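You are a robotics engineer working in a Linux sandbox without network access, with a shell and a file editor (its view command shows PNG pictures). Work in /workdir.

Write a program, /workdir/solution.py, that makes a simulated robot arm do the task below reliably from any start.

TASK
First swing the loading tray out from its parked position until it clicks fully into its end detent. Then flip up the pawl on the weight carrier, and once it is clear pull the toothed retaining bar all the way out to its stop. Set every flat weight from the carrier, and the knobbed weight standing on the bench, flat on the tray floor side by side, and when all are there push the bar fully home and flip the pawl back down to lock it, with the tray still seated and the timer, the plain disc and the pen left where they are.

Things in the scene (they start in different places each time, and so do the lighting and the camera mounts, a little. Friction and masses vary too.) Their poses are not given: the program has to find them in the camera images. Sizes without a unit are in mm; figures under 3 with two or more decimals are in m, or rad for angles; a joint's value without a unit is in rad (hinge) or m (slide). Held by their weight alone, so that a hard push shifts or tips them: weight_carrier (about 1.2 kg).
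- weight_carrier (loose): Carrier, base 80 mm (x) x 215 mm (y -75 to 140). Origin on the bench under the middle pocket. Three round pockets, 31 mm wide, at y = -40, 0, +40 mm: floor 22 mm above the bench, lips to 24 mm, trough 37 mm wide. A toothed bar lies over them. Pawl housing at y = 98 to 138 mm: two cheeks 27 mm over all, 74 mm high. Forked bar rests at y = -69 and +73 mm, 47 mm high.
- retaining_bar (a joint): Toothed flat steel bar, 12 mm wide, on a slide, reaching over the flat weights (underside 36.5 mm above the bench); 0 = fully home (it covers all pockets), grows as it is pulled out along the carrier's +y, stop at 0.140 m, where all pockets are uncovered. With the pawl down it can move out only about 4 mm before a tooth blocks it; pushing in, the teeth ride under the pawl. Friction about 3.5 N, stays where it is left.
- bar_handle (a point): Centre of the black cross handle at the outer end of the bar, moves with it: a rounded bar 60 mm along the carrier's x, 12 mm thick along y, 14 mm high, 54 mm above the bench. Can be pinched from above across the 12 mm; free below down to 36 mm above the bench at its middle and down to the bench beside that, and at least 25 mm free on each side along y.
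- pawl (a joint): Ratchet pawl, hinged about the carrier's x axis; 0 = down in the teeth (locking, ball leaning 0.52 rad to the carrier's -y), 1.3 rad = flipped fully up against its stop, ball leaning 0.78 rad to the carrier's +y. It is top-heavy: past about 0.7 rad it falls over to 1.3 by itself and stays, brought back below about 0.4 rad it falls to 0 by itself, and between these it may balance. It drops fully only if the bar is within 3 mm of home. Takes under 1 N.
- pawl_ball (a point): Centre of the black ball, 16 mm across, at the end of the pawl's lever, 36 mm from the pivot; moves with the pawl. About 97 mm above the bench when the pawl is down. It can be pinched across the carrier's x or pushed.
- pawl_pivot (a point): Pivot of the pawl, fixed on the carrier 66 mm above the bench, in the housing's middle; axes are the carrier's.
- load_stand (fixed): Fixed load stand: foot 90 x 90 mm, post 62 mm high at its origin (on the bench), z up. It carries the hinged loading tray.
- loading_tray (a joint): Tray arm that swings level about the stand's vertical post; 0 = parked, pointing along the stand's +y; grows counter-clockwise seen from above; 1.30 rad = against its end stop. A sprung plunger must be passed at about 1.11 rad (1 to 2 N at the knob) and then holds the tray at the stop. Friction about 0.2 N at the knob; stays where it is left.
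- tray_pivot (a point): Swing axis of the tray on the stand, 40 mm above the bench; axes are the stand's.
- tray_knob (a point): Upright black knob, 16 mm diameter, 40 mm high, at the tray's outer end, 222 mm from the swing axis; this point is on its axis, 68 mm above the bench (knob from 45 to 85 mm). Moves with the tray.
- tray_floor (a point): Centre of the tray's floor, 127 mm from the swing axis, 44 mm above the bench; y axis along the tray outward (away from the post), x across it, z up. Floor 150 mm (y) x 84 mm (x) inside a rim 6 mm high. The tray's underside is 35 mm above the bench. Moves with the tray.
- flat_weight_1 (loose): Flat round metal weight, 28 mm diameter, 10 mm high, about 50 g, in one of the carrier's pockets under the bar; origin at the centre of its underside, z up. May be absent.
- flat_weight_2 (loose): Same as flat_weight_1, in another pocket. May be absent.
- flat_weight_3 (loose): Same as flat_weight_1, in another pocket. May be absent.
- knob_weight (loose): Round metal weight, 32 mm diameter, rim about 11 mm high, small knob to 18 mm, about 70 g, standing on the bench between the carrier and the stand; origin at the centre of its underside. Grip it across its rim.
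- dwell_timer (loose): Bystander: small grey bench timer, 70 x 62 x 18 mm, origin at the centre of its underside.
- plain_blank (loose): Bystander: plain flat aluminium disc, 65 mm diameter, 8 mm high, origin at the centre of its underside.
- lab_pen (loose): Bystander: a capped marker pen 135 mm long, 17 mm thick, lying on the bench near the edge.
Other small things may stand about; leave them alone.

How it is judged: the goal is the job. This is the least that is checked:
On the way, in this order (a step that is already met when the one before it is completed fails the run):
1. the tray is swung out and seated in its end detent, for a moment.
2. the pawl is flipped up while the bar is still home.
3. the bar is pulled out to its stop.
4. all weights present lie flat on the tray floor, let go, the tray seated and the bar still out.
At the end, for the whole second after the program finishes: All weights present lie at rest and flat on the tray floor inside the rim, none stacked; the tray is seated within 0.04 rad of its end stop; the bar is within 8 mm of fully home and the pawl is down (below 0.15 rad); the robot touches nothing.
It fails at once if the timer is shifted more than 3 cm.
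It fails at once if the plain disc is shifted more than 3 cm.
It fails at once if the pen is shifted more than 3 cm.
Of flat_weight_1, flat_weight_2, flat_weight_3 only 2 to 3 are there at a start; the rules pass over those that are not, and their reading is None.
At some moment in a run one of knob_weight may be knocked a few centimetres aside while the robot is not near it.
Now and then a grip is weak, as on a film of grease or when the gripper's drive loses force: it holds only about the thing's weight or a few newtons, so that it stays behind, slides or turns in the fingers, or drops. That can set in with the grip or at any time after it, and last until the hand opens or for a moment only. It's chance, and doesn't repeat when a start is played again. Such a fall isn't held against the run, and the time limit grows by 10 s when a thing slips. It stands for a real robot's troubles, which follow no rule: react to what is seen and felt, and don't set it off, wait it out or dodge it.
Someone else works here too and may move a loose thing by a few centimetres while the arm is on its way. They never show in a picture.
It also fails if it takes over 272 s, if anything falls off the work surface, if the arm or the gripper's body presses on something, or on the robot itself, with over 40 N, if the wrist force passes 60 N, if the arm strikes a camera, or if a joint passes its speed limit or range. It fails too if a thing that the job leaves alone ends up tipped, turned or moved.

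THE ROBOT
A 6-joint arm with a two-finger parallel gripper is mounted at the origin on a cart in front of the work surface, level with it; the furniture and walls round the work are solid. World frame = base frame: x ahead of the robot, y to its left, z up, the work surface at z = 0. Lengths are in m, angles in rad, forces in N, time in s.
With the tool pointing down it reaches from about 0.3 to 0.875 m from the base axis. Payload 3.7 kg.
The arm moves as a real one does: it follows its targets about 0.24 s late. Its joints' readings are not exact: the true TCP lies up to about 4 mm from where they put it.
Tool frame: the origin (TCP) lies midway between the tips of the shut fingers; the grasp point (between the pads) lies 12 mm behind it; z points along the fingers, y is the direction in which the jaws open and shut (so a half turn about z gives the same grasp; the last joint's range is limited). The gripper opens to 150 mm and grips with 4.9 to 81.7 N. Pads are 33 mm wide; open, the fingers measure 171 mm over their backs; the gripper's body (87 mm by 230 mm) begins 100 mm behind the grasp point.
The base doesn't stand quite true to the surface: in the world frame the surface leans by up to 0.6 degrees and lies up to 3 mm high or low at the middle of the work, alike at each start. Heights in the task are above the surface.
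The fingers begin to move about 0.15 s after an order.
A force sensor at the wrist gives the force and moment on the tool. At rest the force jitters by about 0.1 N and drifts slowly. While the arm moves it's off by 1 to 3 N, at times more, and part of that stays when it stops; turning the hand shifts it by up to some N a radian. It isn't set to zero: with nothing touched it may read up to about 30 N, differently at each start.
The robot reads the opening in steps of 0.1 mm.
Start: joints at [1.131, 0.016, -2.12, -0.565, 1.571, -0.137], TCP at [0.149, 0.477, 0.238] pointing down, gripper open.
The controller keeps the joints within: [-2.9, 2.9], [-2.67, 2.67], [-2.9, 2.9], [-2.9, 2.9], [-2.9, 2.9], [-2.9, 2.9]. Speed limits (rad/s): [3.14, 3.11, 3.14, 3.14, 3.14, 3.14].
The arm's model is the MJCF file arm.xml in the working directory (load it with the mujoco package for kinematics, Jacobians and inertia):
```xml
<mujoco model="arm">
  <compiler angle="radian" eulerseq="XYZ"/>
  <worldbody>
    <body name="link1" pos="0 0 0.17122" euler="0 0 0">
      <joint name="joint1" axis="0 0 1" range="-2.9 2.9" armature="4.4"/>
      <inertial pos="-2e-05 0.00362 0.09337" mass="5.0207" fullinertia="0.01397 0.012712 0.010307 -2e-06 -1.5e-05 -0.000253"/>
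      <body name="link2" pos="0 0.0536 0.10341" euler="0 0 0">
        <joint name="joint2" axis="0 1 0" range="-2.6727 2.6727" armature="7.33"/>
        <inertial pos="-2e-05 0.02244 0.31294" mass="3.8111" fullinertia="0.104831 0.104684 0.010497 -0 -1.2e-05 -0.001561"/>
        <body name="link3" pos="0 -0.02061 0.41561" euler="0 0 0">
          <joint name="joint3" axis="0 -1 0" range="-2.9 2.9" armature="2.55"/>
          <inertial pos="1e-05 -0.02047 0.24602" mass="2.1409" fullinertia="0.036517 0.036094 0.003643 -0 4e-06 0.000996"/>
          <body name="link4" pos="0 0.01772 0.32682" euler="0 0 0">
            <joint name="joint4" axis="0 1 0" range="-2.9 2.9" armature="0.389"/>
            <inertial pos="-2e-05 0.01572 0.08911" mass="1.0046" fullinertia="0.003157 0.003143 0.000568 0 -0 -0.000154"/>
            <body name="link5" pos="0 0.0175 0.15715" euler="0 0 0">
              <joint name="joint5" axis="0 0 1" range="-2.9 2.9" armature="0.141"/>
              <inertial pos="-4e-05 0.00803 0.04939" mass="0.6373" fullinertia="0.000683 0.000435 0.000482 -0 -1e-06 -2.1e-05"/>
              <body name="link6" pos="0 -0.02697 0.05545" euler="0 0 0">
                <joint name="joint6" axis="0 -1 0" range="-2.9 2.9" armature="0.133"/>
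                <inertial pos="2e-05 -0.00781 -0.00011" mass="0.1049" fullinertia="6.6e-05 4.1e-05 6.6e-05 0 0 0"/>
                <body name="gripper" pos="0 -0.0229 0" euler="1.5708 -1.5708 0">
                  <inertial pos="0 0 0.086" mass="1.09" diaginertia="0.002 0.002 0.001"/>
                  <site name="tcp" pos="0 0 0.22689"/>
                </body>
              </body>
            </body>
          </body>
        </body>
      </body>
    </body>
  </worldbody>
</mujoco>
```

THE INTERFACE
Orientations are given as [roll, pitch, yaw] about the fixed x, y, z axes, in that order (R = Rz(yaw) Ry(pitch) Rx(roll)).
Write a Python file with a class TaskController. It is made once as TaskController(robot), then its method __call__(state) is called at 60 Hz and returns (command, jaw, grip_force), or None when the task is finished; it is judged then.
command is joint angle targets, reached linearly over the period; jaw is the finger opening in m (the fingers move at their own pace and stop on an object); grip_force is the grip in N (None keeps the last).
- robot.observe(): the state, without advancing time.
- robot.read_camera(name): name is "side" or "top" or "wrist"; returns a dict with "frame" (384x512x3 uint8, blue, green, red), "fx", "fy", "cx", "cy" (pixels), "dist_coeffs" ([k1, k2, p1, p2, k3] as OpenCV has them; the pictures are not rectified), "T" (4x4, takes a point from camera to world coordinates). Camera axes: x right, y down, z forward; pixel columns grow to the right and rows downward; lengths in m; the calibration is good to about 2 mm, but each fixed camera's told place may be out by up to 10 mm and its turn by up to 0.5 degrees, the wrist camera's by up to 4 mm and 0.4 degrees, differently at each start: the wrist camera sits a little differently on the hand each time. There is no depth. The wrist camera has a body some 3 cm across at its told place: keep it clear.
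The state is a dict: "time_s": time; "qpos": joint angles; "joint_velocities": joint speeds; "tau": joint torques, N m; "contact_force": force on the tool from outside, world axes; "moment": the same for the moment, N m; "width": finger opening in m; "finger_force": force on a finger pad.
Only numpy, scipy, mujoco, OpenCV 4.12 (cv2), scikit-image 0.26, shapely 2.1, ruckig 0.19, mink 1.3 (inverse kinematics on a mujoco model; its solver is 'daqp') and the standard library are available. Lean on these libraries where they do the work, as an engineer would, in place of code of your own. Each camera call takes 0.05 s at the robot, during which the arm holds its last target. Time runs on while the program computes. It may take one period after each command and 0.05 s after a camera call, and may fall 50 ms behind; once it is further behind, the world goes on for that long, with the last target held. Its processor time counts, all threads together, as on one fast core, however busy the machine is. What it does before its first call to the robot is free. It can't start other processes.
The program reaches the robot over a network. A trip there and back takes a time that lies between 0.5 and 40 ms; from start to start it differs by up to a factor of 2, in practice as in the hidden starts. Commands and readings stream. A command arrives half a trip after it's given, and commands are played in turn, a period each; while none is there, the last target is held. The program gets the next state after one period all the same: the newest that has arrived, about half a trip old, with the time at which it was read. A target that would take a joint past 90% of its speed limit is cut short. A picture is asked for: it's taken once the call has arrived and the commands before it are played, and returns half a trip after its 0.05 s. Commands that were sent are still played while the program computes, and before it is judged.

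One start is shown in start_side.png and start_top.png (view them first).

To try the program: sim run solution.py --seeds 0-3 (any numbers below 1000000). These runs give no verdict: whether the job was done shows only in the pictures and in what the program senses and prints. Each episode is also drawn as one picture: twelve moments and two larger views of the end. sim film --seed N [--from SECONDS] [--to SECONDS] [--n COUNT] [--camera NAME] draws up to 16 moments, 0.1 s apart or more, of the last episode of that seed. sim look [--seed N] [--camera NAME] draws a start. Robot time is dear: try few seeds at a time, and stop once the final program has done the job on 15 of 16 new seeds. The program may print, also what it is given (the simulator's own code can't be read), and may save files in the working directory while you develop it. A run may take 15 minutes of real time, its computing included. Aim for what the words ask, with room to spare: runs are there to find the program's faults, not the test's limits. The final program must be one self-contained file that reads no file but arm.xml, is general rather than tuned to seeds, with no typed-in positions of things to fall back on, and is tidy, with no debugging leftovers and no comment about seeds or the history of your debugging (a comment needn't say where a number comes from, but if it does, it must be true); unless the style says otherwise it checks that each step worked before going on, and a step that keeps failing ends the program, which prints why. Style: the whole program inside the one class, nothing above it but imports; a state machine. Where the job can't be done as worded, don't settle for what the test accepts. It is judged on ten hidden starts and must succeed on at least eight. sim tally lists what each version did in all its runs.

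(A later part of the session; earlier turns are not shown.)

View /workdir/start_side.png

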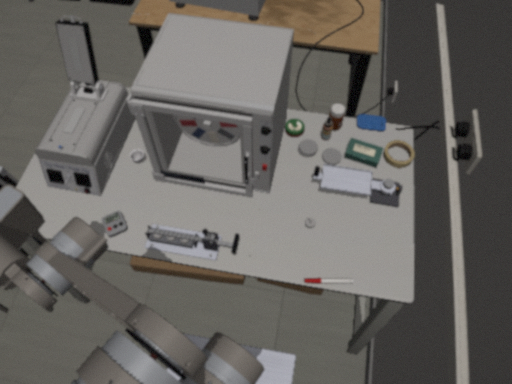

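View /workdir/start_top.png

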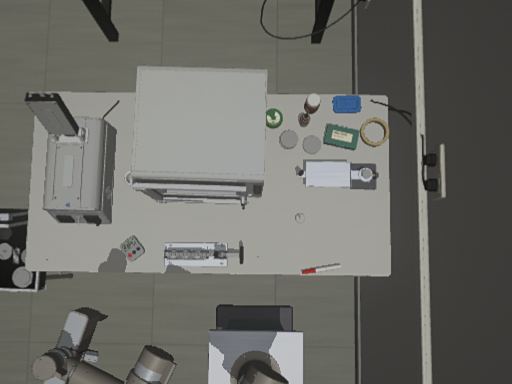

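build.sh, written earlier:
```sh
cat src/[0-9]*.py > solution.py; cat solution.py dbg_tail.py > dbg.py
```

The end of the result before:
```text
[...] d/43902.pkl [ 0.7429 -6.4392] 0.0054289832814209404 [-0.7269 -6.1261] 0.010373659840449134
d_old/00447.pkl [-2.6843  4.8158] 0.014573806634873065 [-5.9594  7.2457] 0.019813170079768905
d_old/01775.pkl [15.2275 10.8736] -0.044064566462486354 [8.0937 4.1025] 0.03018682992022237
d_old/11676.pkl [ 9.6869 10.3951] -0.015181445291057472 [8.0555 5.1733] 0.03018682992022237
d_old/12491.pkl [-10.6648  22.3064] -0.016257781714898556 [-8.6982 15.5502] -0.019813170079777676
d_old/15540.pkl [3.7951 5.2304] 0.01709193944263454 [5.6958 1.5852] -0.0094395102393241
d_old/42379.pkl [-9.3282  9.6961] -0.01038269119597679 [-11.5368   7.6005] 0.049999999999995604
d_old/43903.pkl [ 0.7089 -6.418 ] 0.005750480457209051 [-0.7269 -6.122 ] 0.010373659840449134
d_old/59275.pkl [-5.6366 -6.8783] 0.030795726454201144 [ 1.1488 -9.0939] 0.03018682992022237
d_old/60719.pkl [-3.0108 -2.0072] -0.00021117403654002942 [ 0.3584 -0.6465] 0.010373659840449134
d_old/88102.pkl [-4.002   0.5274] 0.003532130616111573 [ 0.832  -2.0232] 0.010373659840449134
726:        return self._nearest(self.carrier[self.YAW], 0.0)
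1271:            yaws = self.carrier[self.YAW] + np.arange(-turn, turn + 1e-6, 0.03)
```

```bash
cd /workdir && sim run dbg.py --seeds 203,1065,1063,1077 2>&1 | grep -v drawn | cut -c1-260; python mont.py 203 1065 1063 1077
```

View /workdir/m.png

```text
seed 203: ran (99.88 s, 7.02 s of it while the program computed)
  peaks (forces smoothed over 0.04 s; joint_speed as a share of its limit): {'wrist_N': 18.75, 'joint_speed': 0.65}; upsets: ['knob_weight was moved 23 mm at 14.2 s', 'knob_weight knocked at 25.3 s']
  printed:
    log 37735
    Giving up in state 'approach': a weight lies too close to the equipment behind the carrier.
    carrier [0.4362 0.2367 3.1632 0.1396 1.3014] from [0.434  0.2394] stand [ 0.6578 -0.3427  0.0142  1.2933] {'the pockets are not empty': 2, 'not all weights are on the tray': 3}
seed 1065: ran (160.98 s, 9.49 s of it while the program computed)
  peaks (forces smoothed over 0.04 s; joint_speed as a share of its limit): {'wrist_N': 22.6, 'joint_speed': 0.66}; upsets: ['knob_weight was moved 29 mm at 8.9 s']
  printed:
    log 88023
    The weight did not come with the hand.
    Finished: 3 weights on the tray, bar home, pawl down.
    carrier [ 0.4475  0.229   3.1997 -0.0002  0.0006] from [0.4414 0.2323] stand [ 0.6654 -0.3695  0.0652  1.2998] {'the pockets are not empty': 3, 'not all weights are on the tray': 4, 'the bar is not home': 2}
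seed 1063: ran (23.8 s, 4.07 s of it while the program computed)
  peaks (forces smoothed over 0.04 s; joint_speed as a share of its limit): {'wrist_N': 1.21, 'joint_speed': 0.53}; upsets: ['knob_weight knocked at 10.7 s']
  printed:
    log 29733
    Giving up in state 'calibrate': the wrist camera's views of the carrier do not agree, and the tries allowed for that are used up.
    carrier [ 0.4455  0.2592  3.2552 -0.0002  0.009 ] from [0.4288 0.2722] stand [ 0.6492 -0.347   0.1     0.    ] {"the wrist camera's views of the carrier do not agree": 4}
seed 1077: ran (181.94 s, 11.3 s of it while the program computed)
  peaks (forces smoothed over 0.04 s; joint_speed as a share of its limit): {'wrist_N': 20.43, 'joint_speed': 0.64}; upsets: ['knob_weight was moved 23 mm at 8.9 s', 'knob_weight knocked at 30.6 s']
  printed:
    log 88408
    The weight did not come with the hand.
    Finished: 4 weights on the tray, bar home, pawl down.
    carrier [ 0.4433  0.2199  3.2063 -0.     -0.0081] from [0.4383 0.2248] stand [ 0.6873 -0.3463  0.0199  1.297 ] {'the pockets are not empty': 4, 'not all weights are on the tray': 5, 'the bar is not home': 2}
4 run
```

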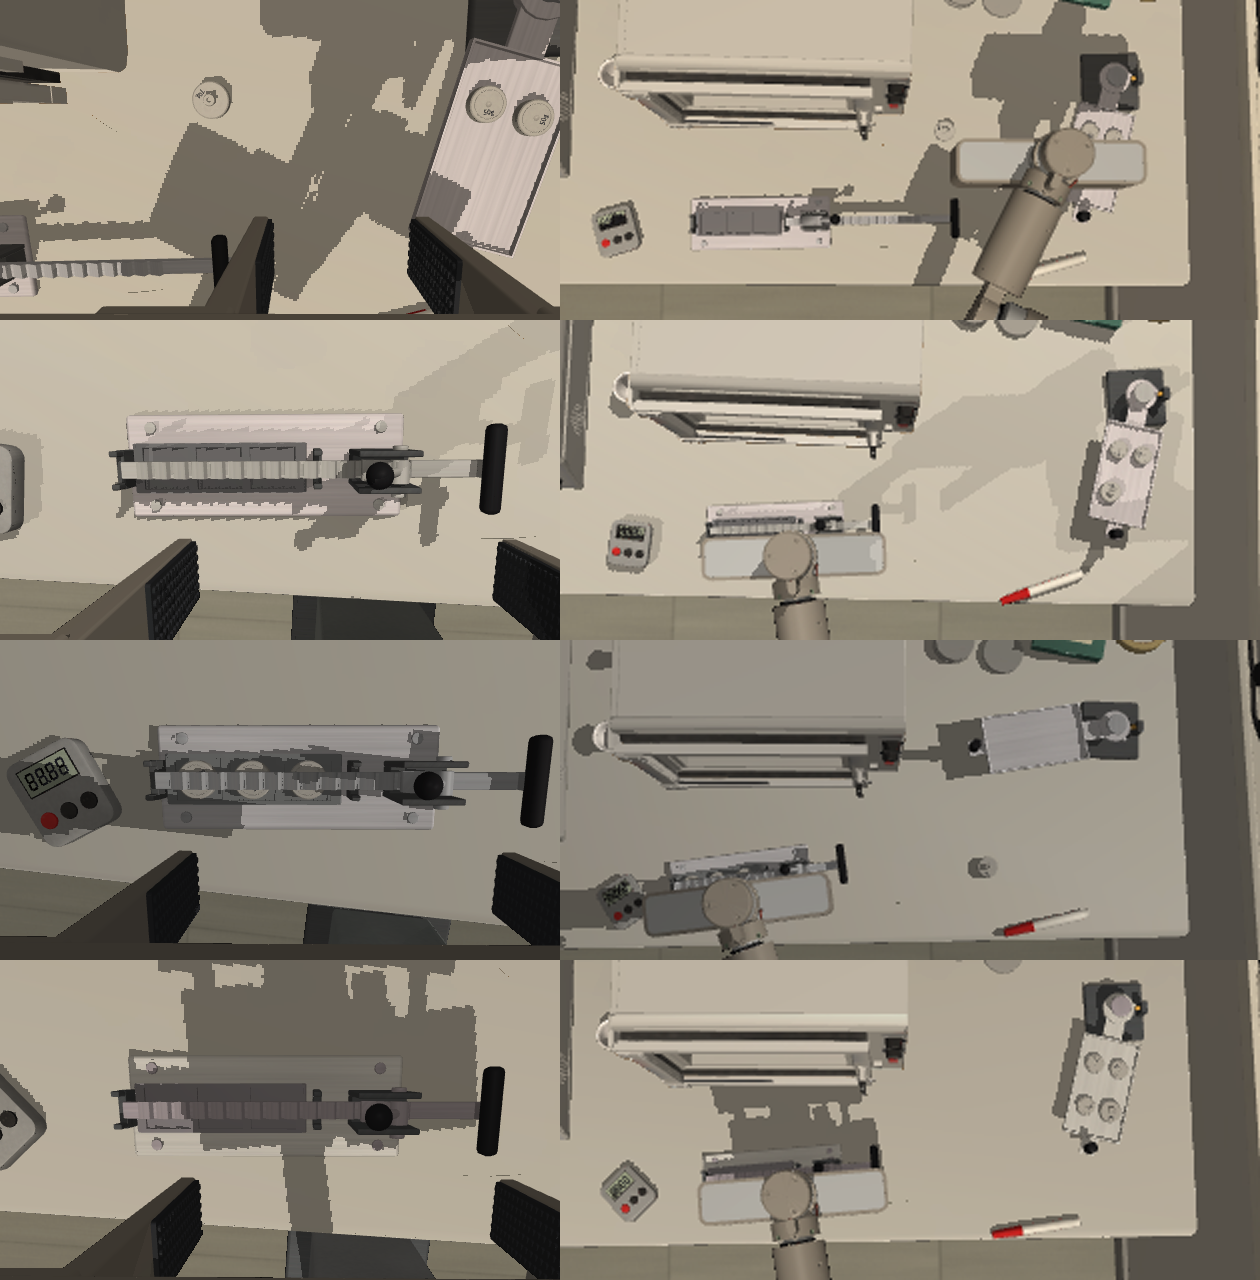

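```bash
cd /workdir && cut -c1-220 d/29733.txt; tail -8 d/37735.txt | cut -c1-200; for n in 88023 88408; do grep -B6 -A1 -E '==> choose' d/$n.txt | grep -A3 '==> grip' | cut -c1-150; done; python - <<'E'
from off import *
for n in ('88023','88408'):
    sh,log,top=load(n)
    for i in range(1,len(log)):
        if log[i-1][0]=='grip' and log[i][0]!='grip':
            print(n,log[i][0],round(log[i][1][0],1),' '.join('%.1f/%.1f/%.1f'%(r[8]*1e3,r[9],r[7]) for s,r in log[i-60:i:5]))
E
```

```text
   0.0 rough (array([0.4288, 0.2722, 0.    , 0.    , 0.    , 3.2416]), 0.8219590783119202)
   0.0 rough (array([ 0.6492, -0.347 ,  0.    ,  0.    ,  0.    ,  0.1   ]), 0.7119028568267822)
   0.0 ==> calibrate
   2.7 shot 0
   2.7   fit _carrier_shape [ 0.4441  0.2657 -0.0029  0.      0.      3.2572  0.      0.005  -0.0003]  0.87
   5.4 shot 1
   5.4   fit _carrier_shape [ 0.4382  0.258  -0.0039  0.      0.      3.2563  0.     -0.0132 -0.0002]  0.86
   7.4 shot 2
   7.4   fit _carrier_shape [ 0.4439  0.2595 -0.0041  0.      0.      3.255   0.0008 -0.0053 -0.0002]  0.85
   7.4   fit _carrier_shape [ 0.4442  0.2601 -0.0038  0.0052 -0.0019  3.2536  0.0002 -0.0006 -0.0002] [ 0.0009 -0.0006  0.      0.0004 -0.0016  0.002 ] 0.09
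   7.4   fit _carrier_shape [ 0.4441  0.2601 -0.0036  0.0083 -0.0038  3.2514 -0.      0.0038 -0.0002] [ 0.0012 -0.0005  0.      0.0005 -0.0035  0.0041] 0.08
   7.4 ==> calibrate
   9.7 shot 3
   9.7   fit _carrier_shape [ 0.4439  0.2655 -0.0032  0.0083 -0.0038  3.2557 -0.      0.0153 -0.0003]  0.86
  12.4 shot 4
  12.4   fit _carrier_shape [ 0.4381  0.258  -0.0039  0.0083 -0.0038  3.2559 -0.      0.0051 -0.0002]  0.85
  14.3 shot 5
  14.3   fit _carrier_shape [ 0.4438  0.2594 -0.0039  0.0083 -0.0038  3.2562  0.0002  0.0066 -0.0002]  0.84
  14.3   fit _carrier_shape [ 0.4455  0.2591 -0.0034  0.0088 -0.0007  3.2564 -0.0001  0.0017 -0.0003] [ 0.0022  0.0002  0.     -0.0005 -0.0021  0.0001] 0.15
  14.3   fit _carrier_shape [ 0.4455  0.2591 -0.0035  0.0094 -0.0013  3.2568 -0.0001  0.0022 -0.0003] [ 0.0027  0.      0.     -0.001  -0.0034 -0.0001] 0.16
  14.3 ==> calibrate
  16.8 shot 6
  16.8   fit _carrier_shape [ 0.4439  0.2657 -0.003   0.0094 -0.0013  3.256  -0.0001  0.0154 -0.0004]  0.87
  19.6 shot 7
  19.6   fit _carrier_shape [ 0.4382  0.2581 -0.004   0.0094 -0.0013  3.256  -0.0001  0.0111 -0.0003]  0.85
  21.5 shot 8
  21.5   fit _carrier_shape [ 0.4439  0.2595 -0.004   0.0094 -0.0013  3.2553  0.0003  0.0114 -0.0002]  0.84
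  21.5   fit _carrier_shape [ 0.445   0.2596 -0.0037  0.0113 -0.0007  3.2547  0.      0.0101 -0.0002] [ 0.0013 -0.0004  0.     -0.0011 -0.0007  0.0009] 0.14
  21.5   fit _carrier_shape [ 0.4455  0.2592 -0.0034  0.0121 -0.0012  3.2552 -0.0002  0.009  -0.0003] [ 0.002   0.0002  0.     -0.0008 -0.0014  0.0007] 0.16
  21.5 ==> calibrate
  21.5 ==> park
  22.5 ==> done
  95.2   w flat [ 0.5721 -0.2988  0.0493] 0.91 [ 0.5622 -0.3367  0.0493] 0.85
  95.2 ==> choose
  96.6 ==> search
  98.4 shot 15
  98.4   w knobbed [ 0.5783 -0.0812  0.0033] 0.87 [ 0.574  -0.3203  0.0033] 0.72
  98.4 ==> approach
  98.4 ==> park
  98.6 ==> done
  61.9 ==> grip
  64.2   feel False left 0.0 mm [ 0.4467  0.1909  0.0245 -1.4957] F [ 0.  -0.1 -0. ] w 42.0
  65.3 ==> choose
  65.3 ==> view pockets
  61.0 ==> grip
  63.3   feel False left 0.0 mm [ 0.4434  0.1831  0.0246 -1.4902] F [-0.2  0.3  0.1] w 42.0
  64.4 ==> choose
  64.4 ==> view pockets
88023 choose 65.3 42.0/0.0/0.0 42.0/0.0/-0.0 36.0/0.0/-0.0 26.8/15.0/0.4 26.8/15.0/0.6 26.8/15.0/0.8 27.5/1.5/0.1 27.5/1.1/-0.0 27.5/1.1/-0.6 27.3/1.1/-0.3 16.9/0.0/0.5 2.9/0.0/0.4
88023 carry 72.8 42.0/0.0/-0.1 42.0/0.0/0.0 36.0/0.0/0.0 26.8/15.0/0.5 26.8/15.0/0.5 26.8/15.0/0.7 26.8/15.0/0.7 26.8/15.0/-0.4 26.8/15.0/-0.6 26.8/15.0/-0.5 26.8/15.0/0.1 26.8/15.0/-0.2
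88023 carry 93.6 42.0/0.0/0.1 42.0/0.0/0.1 36.0/0.0/0.1 26.8/15.0/0.4 26.7/15.0/0.7 26.7/15.0/0.8 26.7/15.0/0.7 26.7/15.0/-0.4 26.7/15.0/-1.2 26.7/15.0/-0.6 26.7/15.0/-0.6 26.7/15.0/-0.4
88023 carry 114.9 45.9/0.0/-0.1 45.9/0.0/-0.3 42.1/0.0/-0.1 30.8/15.2/-0.2 30.8/15.0/-0.3 30.8/15.0/-0.3 30.8/15.0/-0.2 30.8/15.0/-1.1 30.8/15.0/-1.1 30.8/15.0/-1.0 30.8/15.0/-0.8 30.8/15.0/-0.9
88408 choose 64.4 42.0/0.0/-0.0 42.0/0.0/0.1 36.0/0.0/0.1 26.8/15.0/0.5 26.8/15.0/0.7 27.2/4.7/0.3 27.3/2.2/0.2 27.3/2.1/-0.2 27.3/2.1/-0.3 27.2/2.1/-0.5 14.9/0.0/0.1 2.6/0.0/0.1
88408 carry 72.0 42.0/0.0/0.1 42.0/0.0/0.0 36.0/0.0/0.1 26.8/15.0/0.4 26.8/15.0/0.7 26.8/15.0/0.9 26.8/15.0/0.9 26.8/15.0/-0.4 26.8/15.0/-1.7 26.8/15.0/-1.1 26.8/15.0/-0.8 26.8/15.0/-0.6
88408 carry 92.8 42.0/0.0/-0.1 42.0/0.0/0.0 36.0/0.0/-0.1 26.8/15.0/0.4 26.7/15.0/0.7 26.7/15.0/0.9 26.7/15.0/0.7 26.7/15.0/-0.4 26.7/15.0/-0.6 26.7/15.0/-1.0 26.7/15.0/-1.0 26.7/15.0/-0.5
88408 carry 113.5 42.0/0.0/-0.2 42.0/0.0/-0.1 36.0/0.0/-0.2 26.7/15.0/0.3 26.7/15.0/0.4 26.7/15.0/0.5 26.7/15.0/0.5 26.7/15.0/-0.8 26.7/15.0/-1.1 26.7/15.0/-0.9 26.7/15.0/0.1 26.7/15.0/-0.5
88408 carry 135.0 45.9/0.0/0.1 45.9/0.0/0.1 42.1/0.0/0.0 31.0/15.2/-0.2 30.9/15.0/-0.4 30.9/15.0/-0.5 30.9/15.0/-0.7 30.9/15.0/-0.8 30.9/15.0/-1.2 30.9/15.0/-0.5 30.9/15.0/-0.7 30.9/15.0/-0.3
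```

```bash
cd /workdir && cat > e.py <<'E'
from ed import *
rep('''        views = []
''','''        views, places = [], []
''')
rep('''            self.carrier = pose
        for _ in range(2):
''','''            self.carrier = pose
            places.extend(pose[:2])
        # First guess: each view puts the carrier off by the mount's shift, turned with the hand.
        system = np.vstack([np.c_[np.eye(2), -view["tool"][:2, :2]] for view in views])
        self.carrier[:2], self.mount[:2] = np.linalg.lstsq(system, places, rcond=None)[0].reshape(2, 2)
        for _ in range(2):
''')
E
python e.py; sh build.sh
cat > k9.py <<'E'
from off import *
import glob
for f in sorted(glob.glob('d*/?????.pkl')):
    sh,log,top=pickle.load(open(f,'rb'))
    vs=[use(v) for v in sh[:3]]; use(sh[0]); pl=[]
    for v in vs: t.carrier=t._fit_carrier(v); pl.extend(t.carrier[:2])
    A=np.vstack([np.c_[np.eye(2), -v["tool"][:2, :2]] for v in vs]); t.carrier[:2],t.mount[:2]=np.linalg.lstsq(A,pl,rcond=None)[0].reshape(2,2); g=t.mount[:2].copy()
    p=t.carrier
    for _ in range(2):
        p,t.mount,s=t._fit(vs,t._carrier_shape,p,[0.005, 0.005, 0.005, 0.005, 0.005, 0.03, 0.004, 0.1,0.001],[0.003, 0.003, 0, 0.004, 0.004, 0.006])
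    print(f,g,p[:6],t.mount,'%.2f'%s)
sh,log,top=load('37735'); v=sh[15]
a=cv2.resize(v['frame'][:192,:256],None,fx=4,fy=4,interpolation=cv2.INTER_CUBIC); b=cv2.resize(top['frame'][40:232,100:356],None,fx=4,fy=4,interpolation=cv2.INTER_CUBIC)
mont([a,b],1)
E
python k9.py; sim film --seed 203 --from 96 --to 99.8 --n 4 --camera side
```

View /workdir/m.png

```text
d/07330.pkl [-0.0003 -0.0008] [ 0.4111  0.2306 -0.0031  0.0093 -0.0089 -3.0598] [ 0.0027 -0.001   0.     -0.0017 -0.0081  0.007 ] 0.91
d/29733.pkl [-0.0036 -0.0035] [ 0.4402  0.2626 -0.0036  0.009  -0.0044  3.2536] [-0.0023 -0.0033  0.      0.0004 -0.0033  0.0021] 0.85
d/37735.pkl [-0.0004 -0.0008] [ 0.434   0.2395 -0.0079  0.0138  0.0025  3.1687] [ 0.0019 -0.0015  0.     -0.003  -0.006   0.0061] 0.85
d/43902.pkl [0.0018 0.0002] [ 0.4361  0.2539 -0.0058  0.0108 -0.0033 -3.0972] [ 0.0034 -0.0007  0.     -0.0026 -0.0044  0.0002] 0.91
d/88023.pkl [ 0.0001 -0.0036] [ 0.4414  0.2323 -0.0023  0.011  -0.0015  3.2234] [ 0.0014 -0.0024  0.      0.0028 -0.0032  0.0077] 0.87
d/88408.pkl [ 0.0007 -0.0041] [ 0.4383  0.2248 -0.0062  0.0053 -0.0077  3.2266] [ 0.002  -0.0034  0.      0.0021 -0.0037 -0.0007] 0.93
d_old/00447.pkl [-0.0035 -0.0014] [ 0.4345  0.2626 -0.0057  0.0084 -0.0035 -3.105 ] [-0.0018 -0.0018  0.     -0.0013 -0.0046  0.0001] 0.91
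d_old/01775.pkl [-0.0014 -0.0022] [ 0.4366  0.2366 -0.0029  0.0091 -0.0041 -3.0472] [ 0.0016 -0.0023  0.     -0.001  -0.0082  0.0045] 0.85
d_old/11676.pkl [ 0.0024 -0.0015] [ 0.4152  0.2373 -0.004   0.0061 -0.0019 -3.1255] [ 0.0037 -0.0009  0.      0.0021 -0.0039 -0.0024] 0.90
d_old/12491.pkl [0.0015 0.0026] [ 0.4243  0.27   -0.0039  0.0086 -0.0047 -3.0237] [ 0.0029  0.0019  0.     -0.0027 -0.0038  0.0032] 0.88
d_old/15540.pkl [0.0005 0.0006] [ 0.428   0.2672 -0.0035  0.0083 -0.003  -3.1081] [ 0.001   0.0006  0.     -0.0005 -0.0013  0.0034] 0.91
d_old/42379.pkl [-0.0012 -0.0001] [ 0.4393  0.2478 -0.0069  0.0069 -0.0032 -3.1307] [ 0.0001 -0.0008  0.     -0.0034 -0.0031  0.0084] 0.90
d_old/43903.pkl [0.0018 0.0002] [ 0.4361  0.2539 -0.0058  0.0106 -0.0033 -3.0971] [ 0.0034 -0.0007  0.     -0.0025 -0.0044  0.0001] 0.91
d_old/59275.pkl [-0.0004  0.0002] [ 0.4092  0.2341 -0.0024  0.01   -0.0028 -3.0695] [ 0.0007 -0.0016  0.     -0.0059 -0.0026  0.0038] 0.88
d_old/60719.pkl [ 0.0001 -0.001 ] [ 0.4249  0.2394 -0.0009  0.0072 -0.0028 -3.0911] [ 0.0013 -0.0023  0.     -0.004  -0.003   0.002 ] 0.91
d_old/88102.pkl [0.0007 0.0004] [ 0.4178  0.2717 -0.0029  0.0088 -0.0046 -3.0452] [ 0.002   0.0007  0.      0.0008 -0.0036  0.0003] 0.92
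picture: /workdir/pics/part_5_203.png
```

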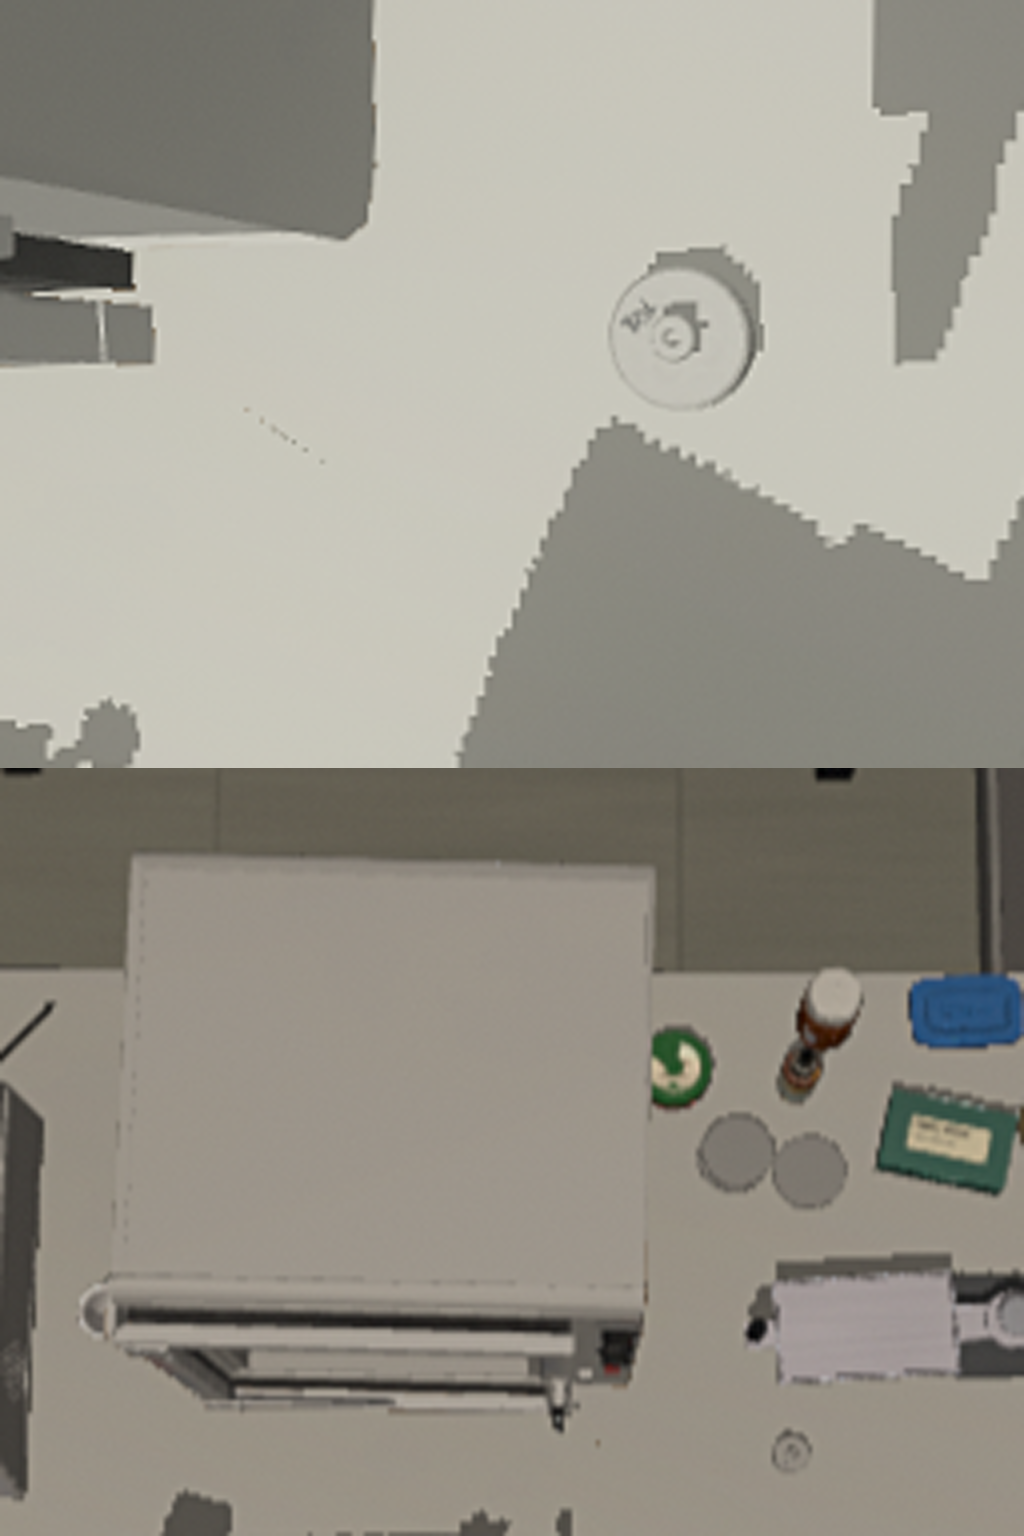

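```bash
cd /workdir && cat > k10.py <<'E'
from off import *
import glob
def ray(v,T,p):
    K=np.array([[v['fx'],0,v['cx']],[0,v['fy'],v['cy']],[0,0,1]]); u=cv2.undistortPoints(np.array([[p]],float),K,np.array(v['dist_coeffs']))[0,0]; return T[:3,3],T[:3,:3]@np.r_[u,1]
sh,log,top=load('37735'); v=use(sh[15])
for p in ((368,222),(345,240),(376,100),(155,362)):
    o,d=ray(v,t._camera(v),((p[0]+.5)/4-.5,(p[1]+.5)/4-.5)); print([o+d*(z-o[2])/d[2] for z in(0.003,.015)])
res=sh[5]['landmark']-t._rough_carrier(top)[0][:2]
o,d=ray(top,top['T'],(100+645/4-.4,40+(1312-768)/4-.4)); print(o,res,[o+d*(z-o[2])/d[2]+np.r_[res,0] for z in (.2,.25,.3,.35)])
ims=[]
Z=.29
for f in sorted(glob.glob('d*/?????.pkl'))[:15]:
    sh,log,top=pickle.load(open(f,'rb')); res=sh[2]['carrier'][:2] if '29733' in f else sh[5]['landmark']; res=res-t._rough_carrier(top)[0][:2]
    g=np.stack(np.meshgrid(np.arange(1.05,.5,-.0015),np.arange(.43,-.1,-.0015),[Z],indexing='ij'),-1)[:,:,0]-np.r_[res,0]
    ims.append(t._sample(top['frame'],t._project(top,top['T'],g)))
ims.append(np.mean(ims,0).astype('u1'))
for i in ims: cv2.drawMarker(i,(round((.43+.011)/.0015),round((1.05-.602)/.0015)),(0,0,255),0,8)
mont(ims,4)
E
python k10.py
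```

View /workdir/m.png

```text
[array([ 0.6072, -0.008 ,  0.003 ]), array([ 0.6059, -0.0127,  0.015 ])]
[array([ 0.6034, -0.0023,  0.003 ]), array([ 0.6022, -0.0071,  0.015 ])]
[array([ 0.6346, -0.0111,  0.003 ]), array([ 0.6324, -0.0157,  0.015 ])]
[array([0.5771, 0.0466, 0.003 ]), array([0.5767, 0.0402, 0.015 ])]
[0.3838 0.0571 1.6992] [ 0.0071 -0.023 ] [array([ 0.6419, -0.0252,  0.2   ]), array([ 0.6335, -0.0232,  0.25  ]), array([ 0.6251, -0.0213,  0.3   ]), array([ 0.6168, -0.0193,  0.35  ])]
```

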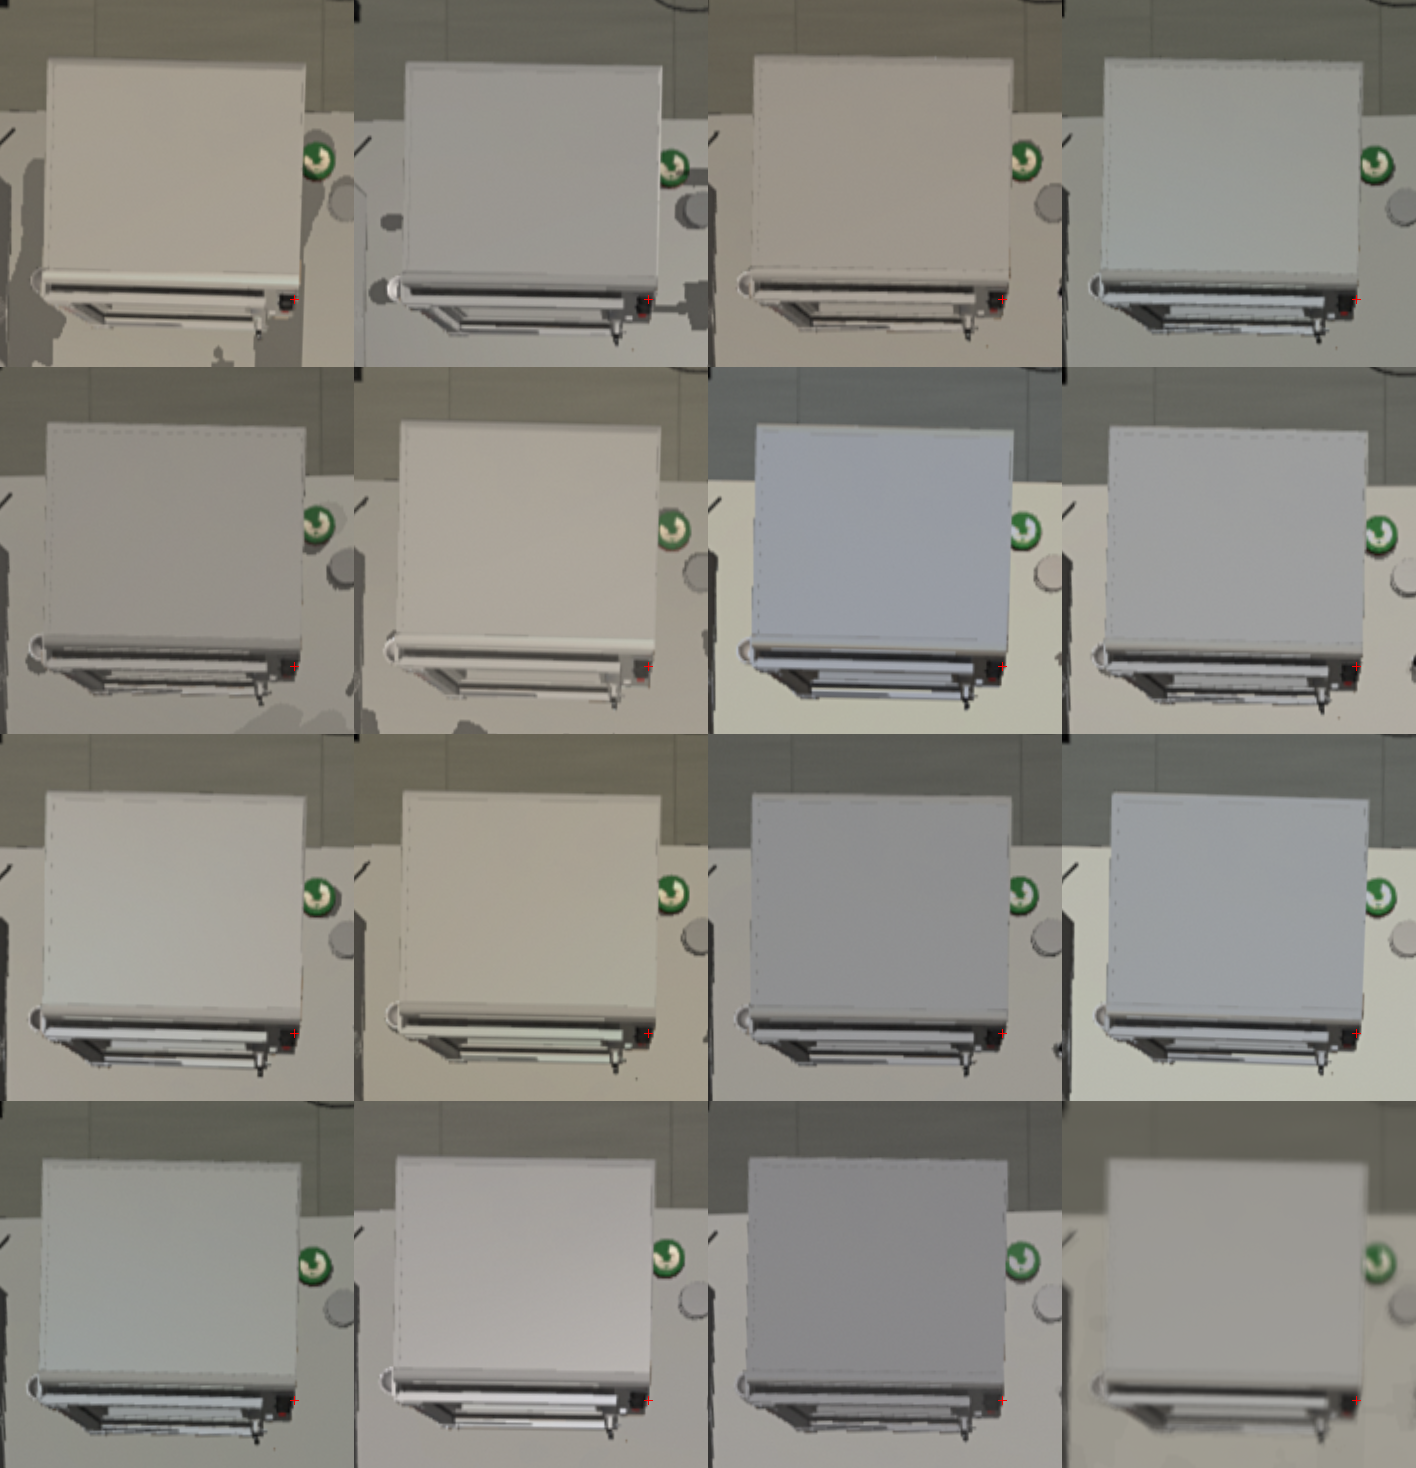

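```bash
cd /workdir && cat > k11.py <<'E'
from off import *
import glob
ims=[]
for f in sorted(glob.glob('d*/?????.pkl')):
    sh,log,top=pickle.load(open(f,'rb')); res=sh[2]['carrier'][:2] if '29733' in f else sh[5]['landmark']; res=res-t._rough_carrier(top)[0][:2]
    g=np.stack(np.meshgrid(np.arange(.12,-.08,-.00025),np.arange(.3,-.06,-.00025),[.035],indexing='ij'),-1)[:,:,0]-np.r_[res,0]+[.603,-.011,0]
    ims.append(t._sample(top['frame'],t._project(top,top['T'],g)))
m=np.mean(ims,0).astype('u1')
for x in range(-60,121,20):
    for y in range(-40,301,20):
        cv2.drawMarker(m,((300-y)*4,(120-x)*4),(0,0,255),0,5); cv2.putText(m,str(y),((300-y)*4-10,790),0,.45,(0,255,255))
    cv2.putText(m,str(x),(1405,(120-x)*4+4),0,.45,(0,255,255))
cv2.imwrite('m.png',m)
E
python k11.py
```

View /workdir/m.png

View /workdir/pics/part_5_203.png

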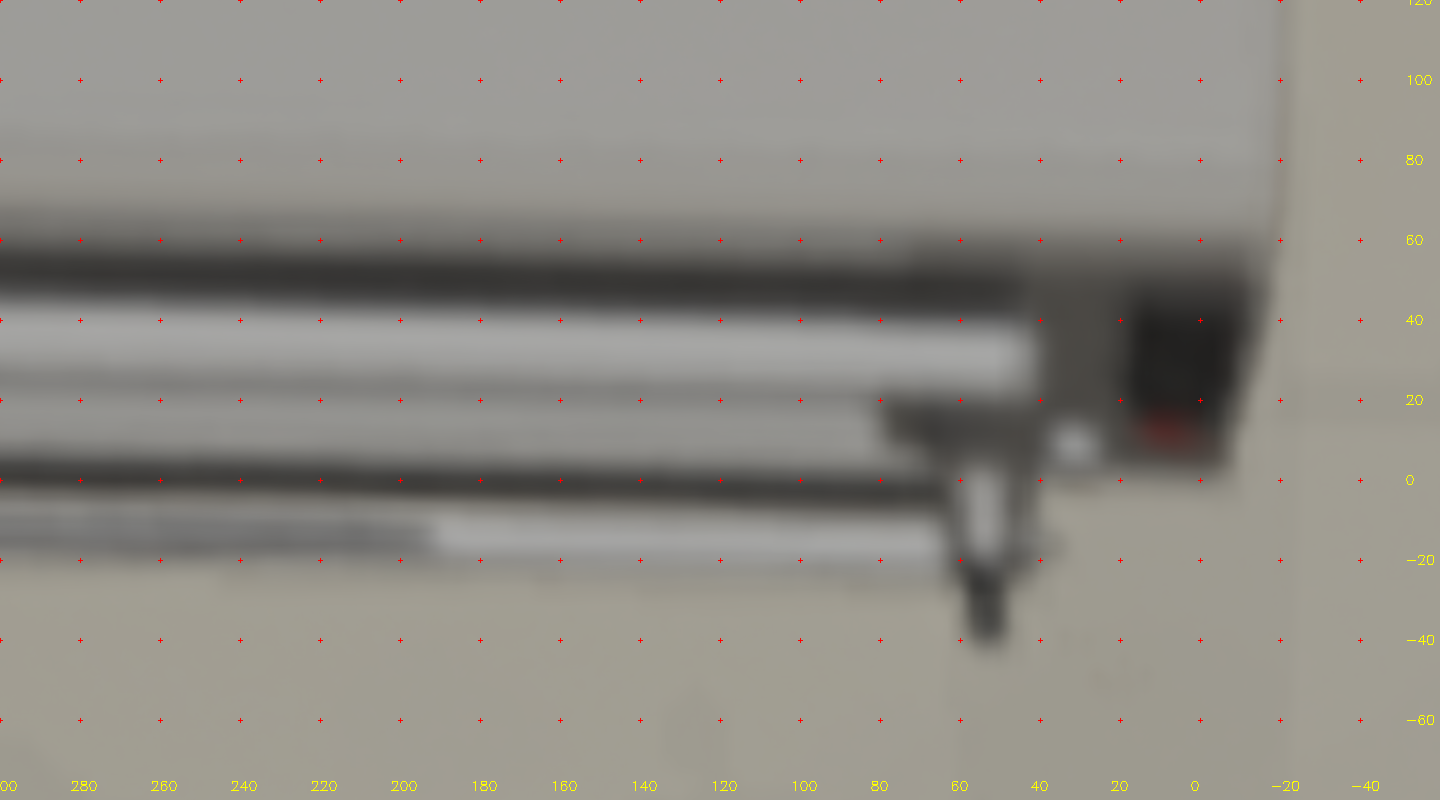

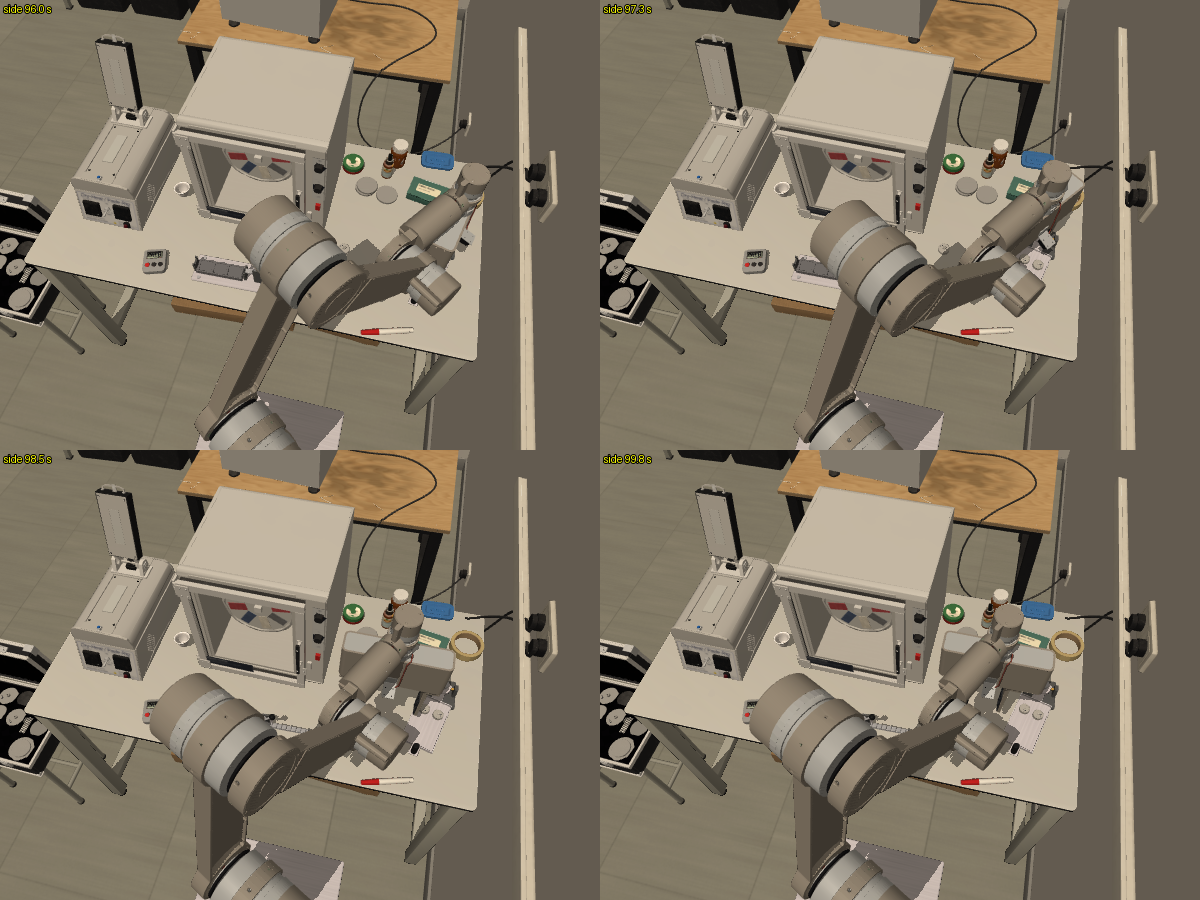

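```bash
cd /workdir && cat > e.py <<'E'
from ed import *
rep('''        self.carrier = self.stand = None        # poses
        self.landmark''','''        self.carrier = self.stand = None        # poses
        self.cabinet = None                     # pose of the near corner of the tall cabinet behind the carrier
        self.landmark''')
between('''        """Finds the carrier and the stand roughly''','''    def _calibrate(''','''        """Finds the carrier, the stand and the cabinet roughly, from above."""
        self._attempt(3, "the top camera does not show the carrier, the stand and the cabinet")
        yield
        view = self.robot.read_camera("top")
        (carrier, tray, self.cabinet), scores = zip(
            self._rough_carrier(view), self._rough_tray(view), self._rough_cabinet(view))
        if min(scores) < 0.55:
            return "survey"
        self.carrier, self.stand, self.landmark = np.r_[carrier, 0, 0, 0], np.r_[tray, 0], carrier[:2]
        return "calibrate"

''')
rep('''        self.landmark = self.carrier[:2].copy()
''','''        for pose in (self.stand, self.cabinet):     # the top camera's error is much the same for them
            pose[:2] += self.carrier[:2] - self.landmark
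        self.landmark = self.carrier[:2].copy()
''')
between('''    def _behind_carrier(self):''','''    def _above(''','''    def _cabinet_outline(self):
        """The cabinet with its switches and its door, and the equipment beyond it."""
        corners = [(0.4, 0, 0), (0, 0, 0), (-0.018, 0.008, 0), (-0.05, 0.048, 0), (-0.05, 0.85, 0), (0.4, 0.85, 0)]
        return shapely.Polygon(self._to_world(self.cabinet, corners)[:, :2])

    def _checked(self, hand):
        if self._hand_outline(hand).distance(self._cabinet_outline()) < 0.005:
            raise self.GaveUp("a weight lies too close to the cabinet")
        return hand

''')
rep('''        return self._outline(pose, -0.026, 0.026, -0.116, 0.116) | self._outline(pose, -0.065, 0.085, -0.02, 0.04)''',
'''        return self._outline(pose, -0.026, 0.026, -0.116, 0.116) | self._outline(pose, -0.065, 0.085, -0.02, 0.04)''')
rep('keeps the hand out of the space behind the carrier.','keeps the hand away from the cabinet.')
rep('behind, tried = self._behind_carrier(), self._tried_yaws(weight)','cabinet, tried = self._cabinet_outline(), self._tried_yaws(weight)')
between('''            return (min(fingers.distance(in_way), 0.006)''','''
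        grasp = max(''','''            body = self._hand_outline(hand)
            cramp = (max(0.045 - body.distance(cabinet), 0) / 0.012) ** 2 + (body & cabinet).area / 1e-5
            return (min(fingers.distance(in_way), 0.006) / 0.002 - (fingers & in_way).area / 1e-5 - cramp
                    - sum(np.cos(hand[3] - old) ** 8 for old in tried)
                    - np.linalg.norm(hand[:3] - point) / 0.008 - 0.3 * abs(hand[3] - 0.4))
''')
between('''    def _rough_carrier(self, view):''','''            (-0.055, 0.055, -0.09, 0.215''','''    @staticmethod
    def _narrow_dark_parts(image):
        return cv2.morphologyEx(image, cv2.MORPH_BLACKHAT, cv2.getStructuringElement(cv2.MORPH_ELLIPSE, (7, 7)))

    @staticmethod
    def _local_contrast(image):
        return image - cv2.GaussianBlur(image, (0, 0), 4)

    def _rough_carrier(self, view):
        return self._find_from_above(view, np.pi, self._narrow_dark_parts, [
''')
rep('''        def local_contrast(image):
            return image - cv2.GaussianBlur(image, (0, 0), 4)

        return self._find_from_above(view, 0.0, local_contrast, [''','''        return self._find_from_above(view, 0.0, self._local_contrast, [''')
rep('''    def _fit_carrier(self, view):''','''    def _rough_cabinet(self, view):
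        return self._find_from_above(view, 0.0, self._local_contrast, [
            (-0.055, 0.09, -0.035, 0.27, 0.6), (0.0, 0.056, -0.008, 0.044, 0.3), (0.008, 0.046, -0.006, 0.02, 0.13),
            (0.042, 0.056, 0.044, 0.4, 0.2), (-0.006, 0.003, 0.064, 0.4, 0.2), (0.003, 0.02, 0.044, 0.08, 0.28),
            (-0.042, -0.02, 0.05, 0.06, 0.2)])

    def _fit_carrier(self, view):''')
between('''        """Moves at a safe height. Tall equipment''','''    def _settle(''','''        """Moves at a safe height, clear of the cabinet: the hand does not turn near its corner, and a hand
        that has to turn or reach out passes the carrier's handle end along a lane, its body lengthwise."""
        goal = np.array(goal, float)
        yield from self._rise()
        start, end = (hand - [0.04, 0.07, 0, 0] if np.linalg.norm((hand[:3] - self.cabinet[:3])[:2]) < 0.14 else hand
                      for hand in (self.hand, goal))
        lane = self.landmark[0] + 0.02
        gates = [np.r_[lane, self.landmark[1] + y, goal[2], yaw] for y, yaw in ((-0.17, 0.1), (-0.3, 0.2))]
        gates = [gate for gate in gates if (gate[1] - start[1]) * (end[1] - gate[1]) > 0]
        if all(hand[0] < lane + 0.02 and abs(hand[3]) < 0.4 for hand in (start, end)):
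            gates = []
        yield from self._move(start, *via, *sorted(gates, key=lambda gate: abs(gate[1] - start[1])), end, goal, pace=pace)

''')
rep('''            length = max(np.linalg.norm(leg[:3]), abs(leg[3]) * pace[0] / 1.6, 1e-6)
''','''            length = max(np.linalg.norm(leg[:3]), abs(leg[3]) * pace[0] / 1.6)
            if length < 1e-6:
                continue
''')
E
python e.py; sh build.sh
cat > k12.py <<'E'
from k6 import *
def run(nv):
    n,v=nv; c,cs=t._rough_cabinet(v); r=t._rough_carrier(v)[0]
    f=v['frame'].copy(); m=np.zeros(f.shape[:2],'u1')
    q=t._project(v,v['T'],np.c_[np.array(t._outline(c,-.06,.09,-.04,.1).exterior.coords),[.035]*5]); cv2.fillConvexPoly(m,q.round().astype('i4'),255)
    return np.r_[c[[0,1,5]],cs,t._rough_cabinet(dict(v,frame=cv2.inpaint(f,m,3,cv2.INPAINT_TELEA)))[1],c[:2]-r[:2]]
A=np.array(Pool(4).map(run,V)); print(A.min(0));print(A.max(0)); print(np.sort(A[:,3])[:6],np.sort(A[:,3]-A[:,4])[:5])
for a,f in zip(A[1:],sorted(glob.glob('d*/?????.pkl'))):
    sh=pickle.load(open(f,'rb'))[0]; l=sh[2]['carrier'][:2] if '29733' in f else sh[5]['landmark']; print(f,a[5:]+l,a[2:4])
    if '37735' in f: C=np.r_[a[5:]+l,0,0,0,a[2]]
use(load('37735')[0][15]); t.cabinet=C
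for x in (.53,.56,.578,.6,.62):
    o=[]
    for y in (-.05,-.065,-.081,-.1,-.13,-.16):
        w=dict(kind='knobbed',pose=np.r_[x,y,.003,0,0,0],uneven=False)
        try: g=t._plan_grasp(w); o.append('%5.1f/%2.0f/%2.0f'%(g[3],1e3*np.linalg.norm(g[:2]-[x,y]),1e3*t._hand_outline(g).distance(t._cabinet_outline())))
        except t.GaveUp: o.append('    --     ')
    print(x,*o)
v=load('37735')[0][15]; print(np.linalg.inv(v['tool'])@v['T'])
E
python k12.py; sim film --seed 1077 --from 175 --to 182 --n 4 --camera top
```

```text
[ 0.5833 -0.0224 -0.1     0.7725  0.6425  0.1383 -0.2899]
[ 0.63    0.0226  0.      0.923   0.7945  0.1962 -0.2347]
[0.7725 0.7731 0.7771 0.7929 0.7966 0.7972] [0.054  0.0659 0.0685 0.0694 0.0708]
d/07330.pkl [ 0.6016 -0.0132] [0.     0.7992]
d/29733.pkl [ 0.5994 -0.0167] [0.     0.8183]
d/37735.pkl [ 0.6071 -0.0155] [0.     0.8066]
d/43902.pkl [ 0.6043 -0.0061] [0.     0.8379]
d/88023.pkl [ 0.6026 -0.0124] [0.     0.8461]
d/88408.pkl [ 0.6095 -0.0149] [0.     0.7929]
d_old/00447.pkl [ 0.6077 -0.0123] [0.    0.835]
d_old/01775.pkl [ 0.6048 -0.0134] [0.     0.7725]
d_old/11676.pkl [ 0.6053 -0.0129] [0.   0.85]
d_old/12491.pkl [ 0.6057 -0.0148] [0.     0.8472]
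d_old/15540.pkl [ 0.6012 -0.0127] [0.     0.8826]
d_old/42379.pkl [ 0.5993 -0.0122] [0.     0.8357]
d_old/43903.pkl [ 0.6043 -0.0061] [0.     0.8379]
d_old/59275.pkl [ 0.6056 -0.0106] [0.     0.9003]
d_old/60719.pkl [ 0.608  -0.0055] [0.     0.8572]
d_old/88102.pkl [ 0.609 -0.013] [0.     0.8455]
0.53   1.6/10/12   1.6/10/21   1.6/ 7/29   1.6/ 0/37   0.4/ 0/47   0.4/ 0/76
0.56     --          --       -1.6/10/13  -1.6/10/32   0.4/ 0/43   0.4/ 0/62
0.578     --          --       -1.6/10/12  -1.6/10/31   0.5/ 0/39   0.4/ 0/48
0.6     --          --       -1.6/10/11  -1.6/10/30  -1.4/ 0/44   0.5/ 0/44
0.62     --          --       -1.6/10/11  -1.6/10/30  -1.4/ 0/44   0.6/ 0/44
[[ 0.0018 -0.9793 -0.2025  0.066 ]
 [ 1.      0.0017  0.0008 -0.0205]
 [-0.0005 -0.2025  0.9793 -0.2062]
 [ 0.      0.      0.      1.    ]]
picture: /workdir/pics/part_6_1077.png
```

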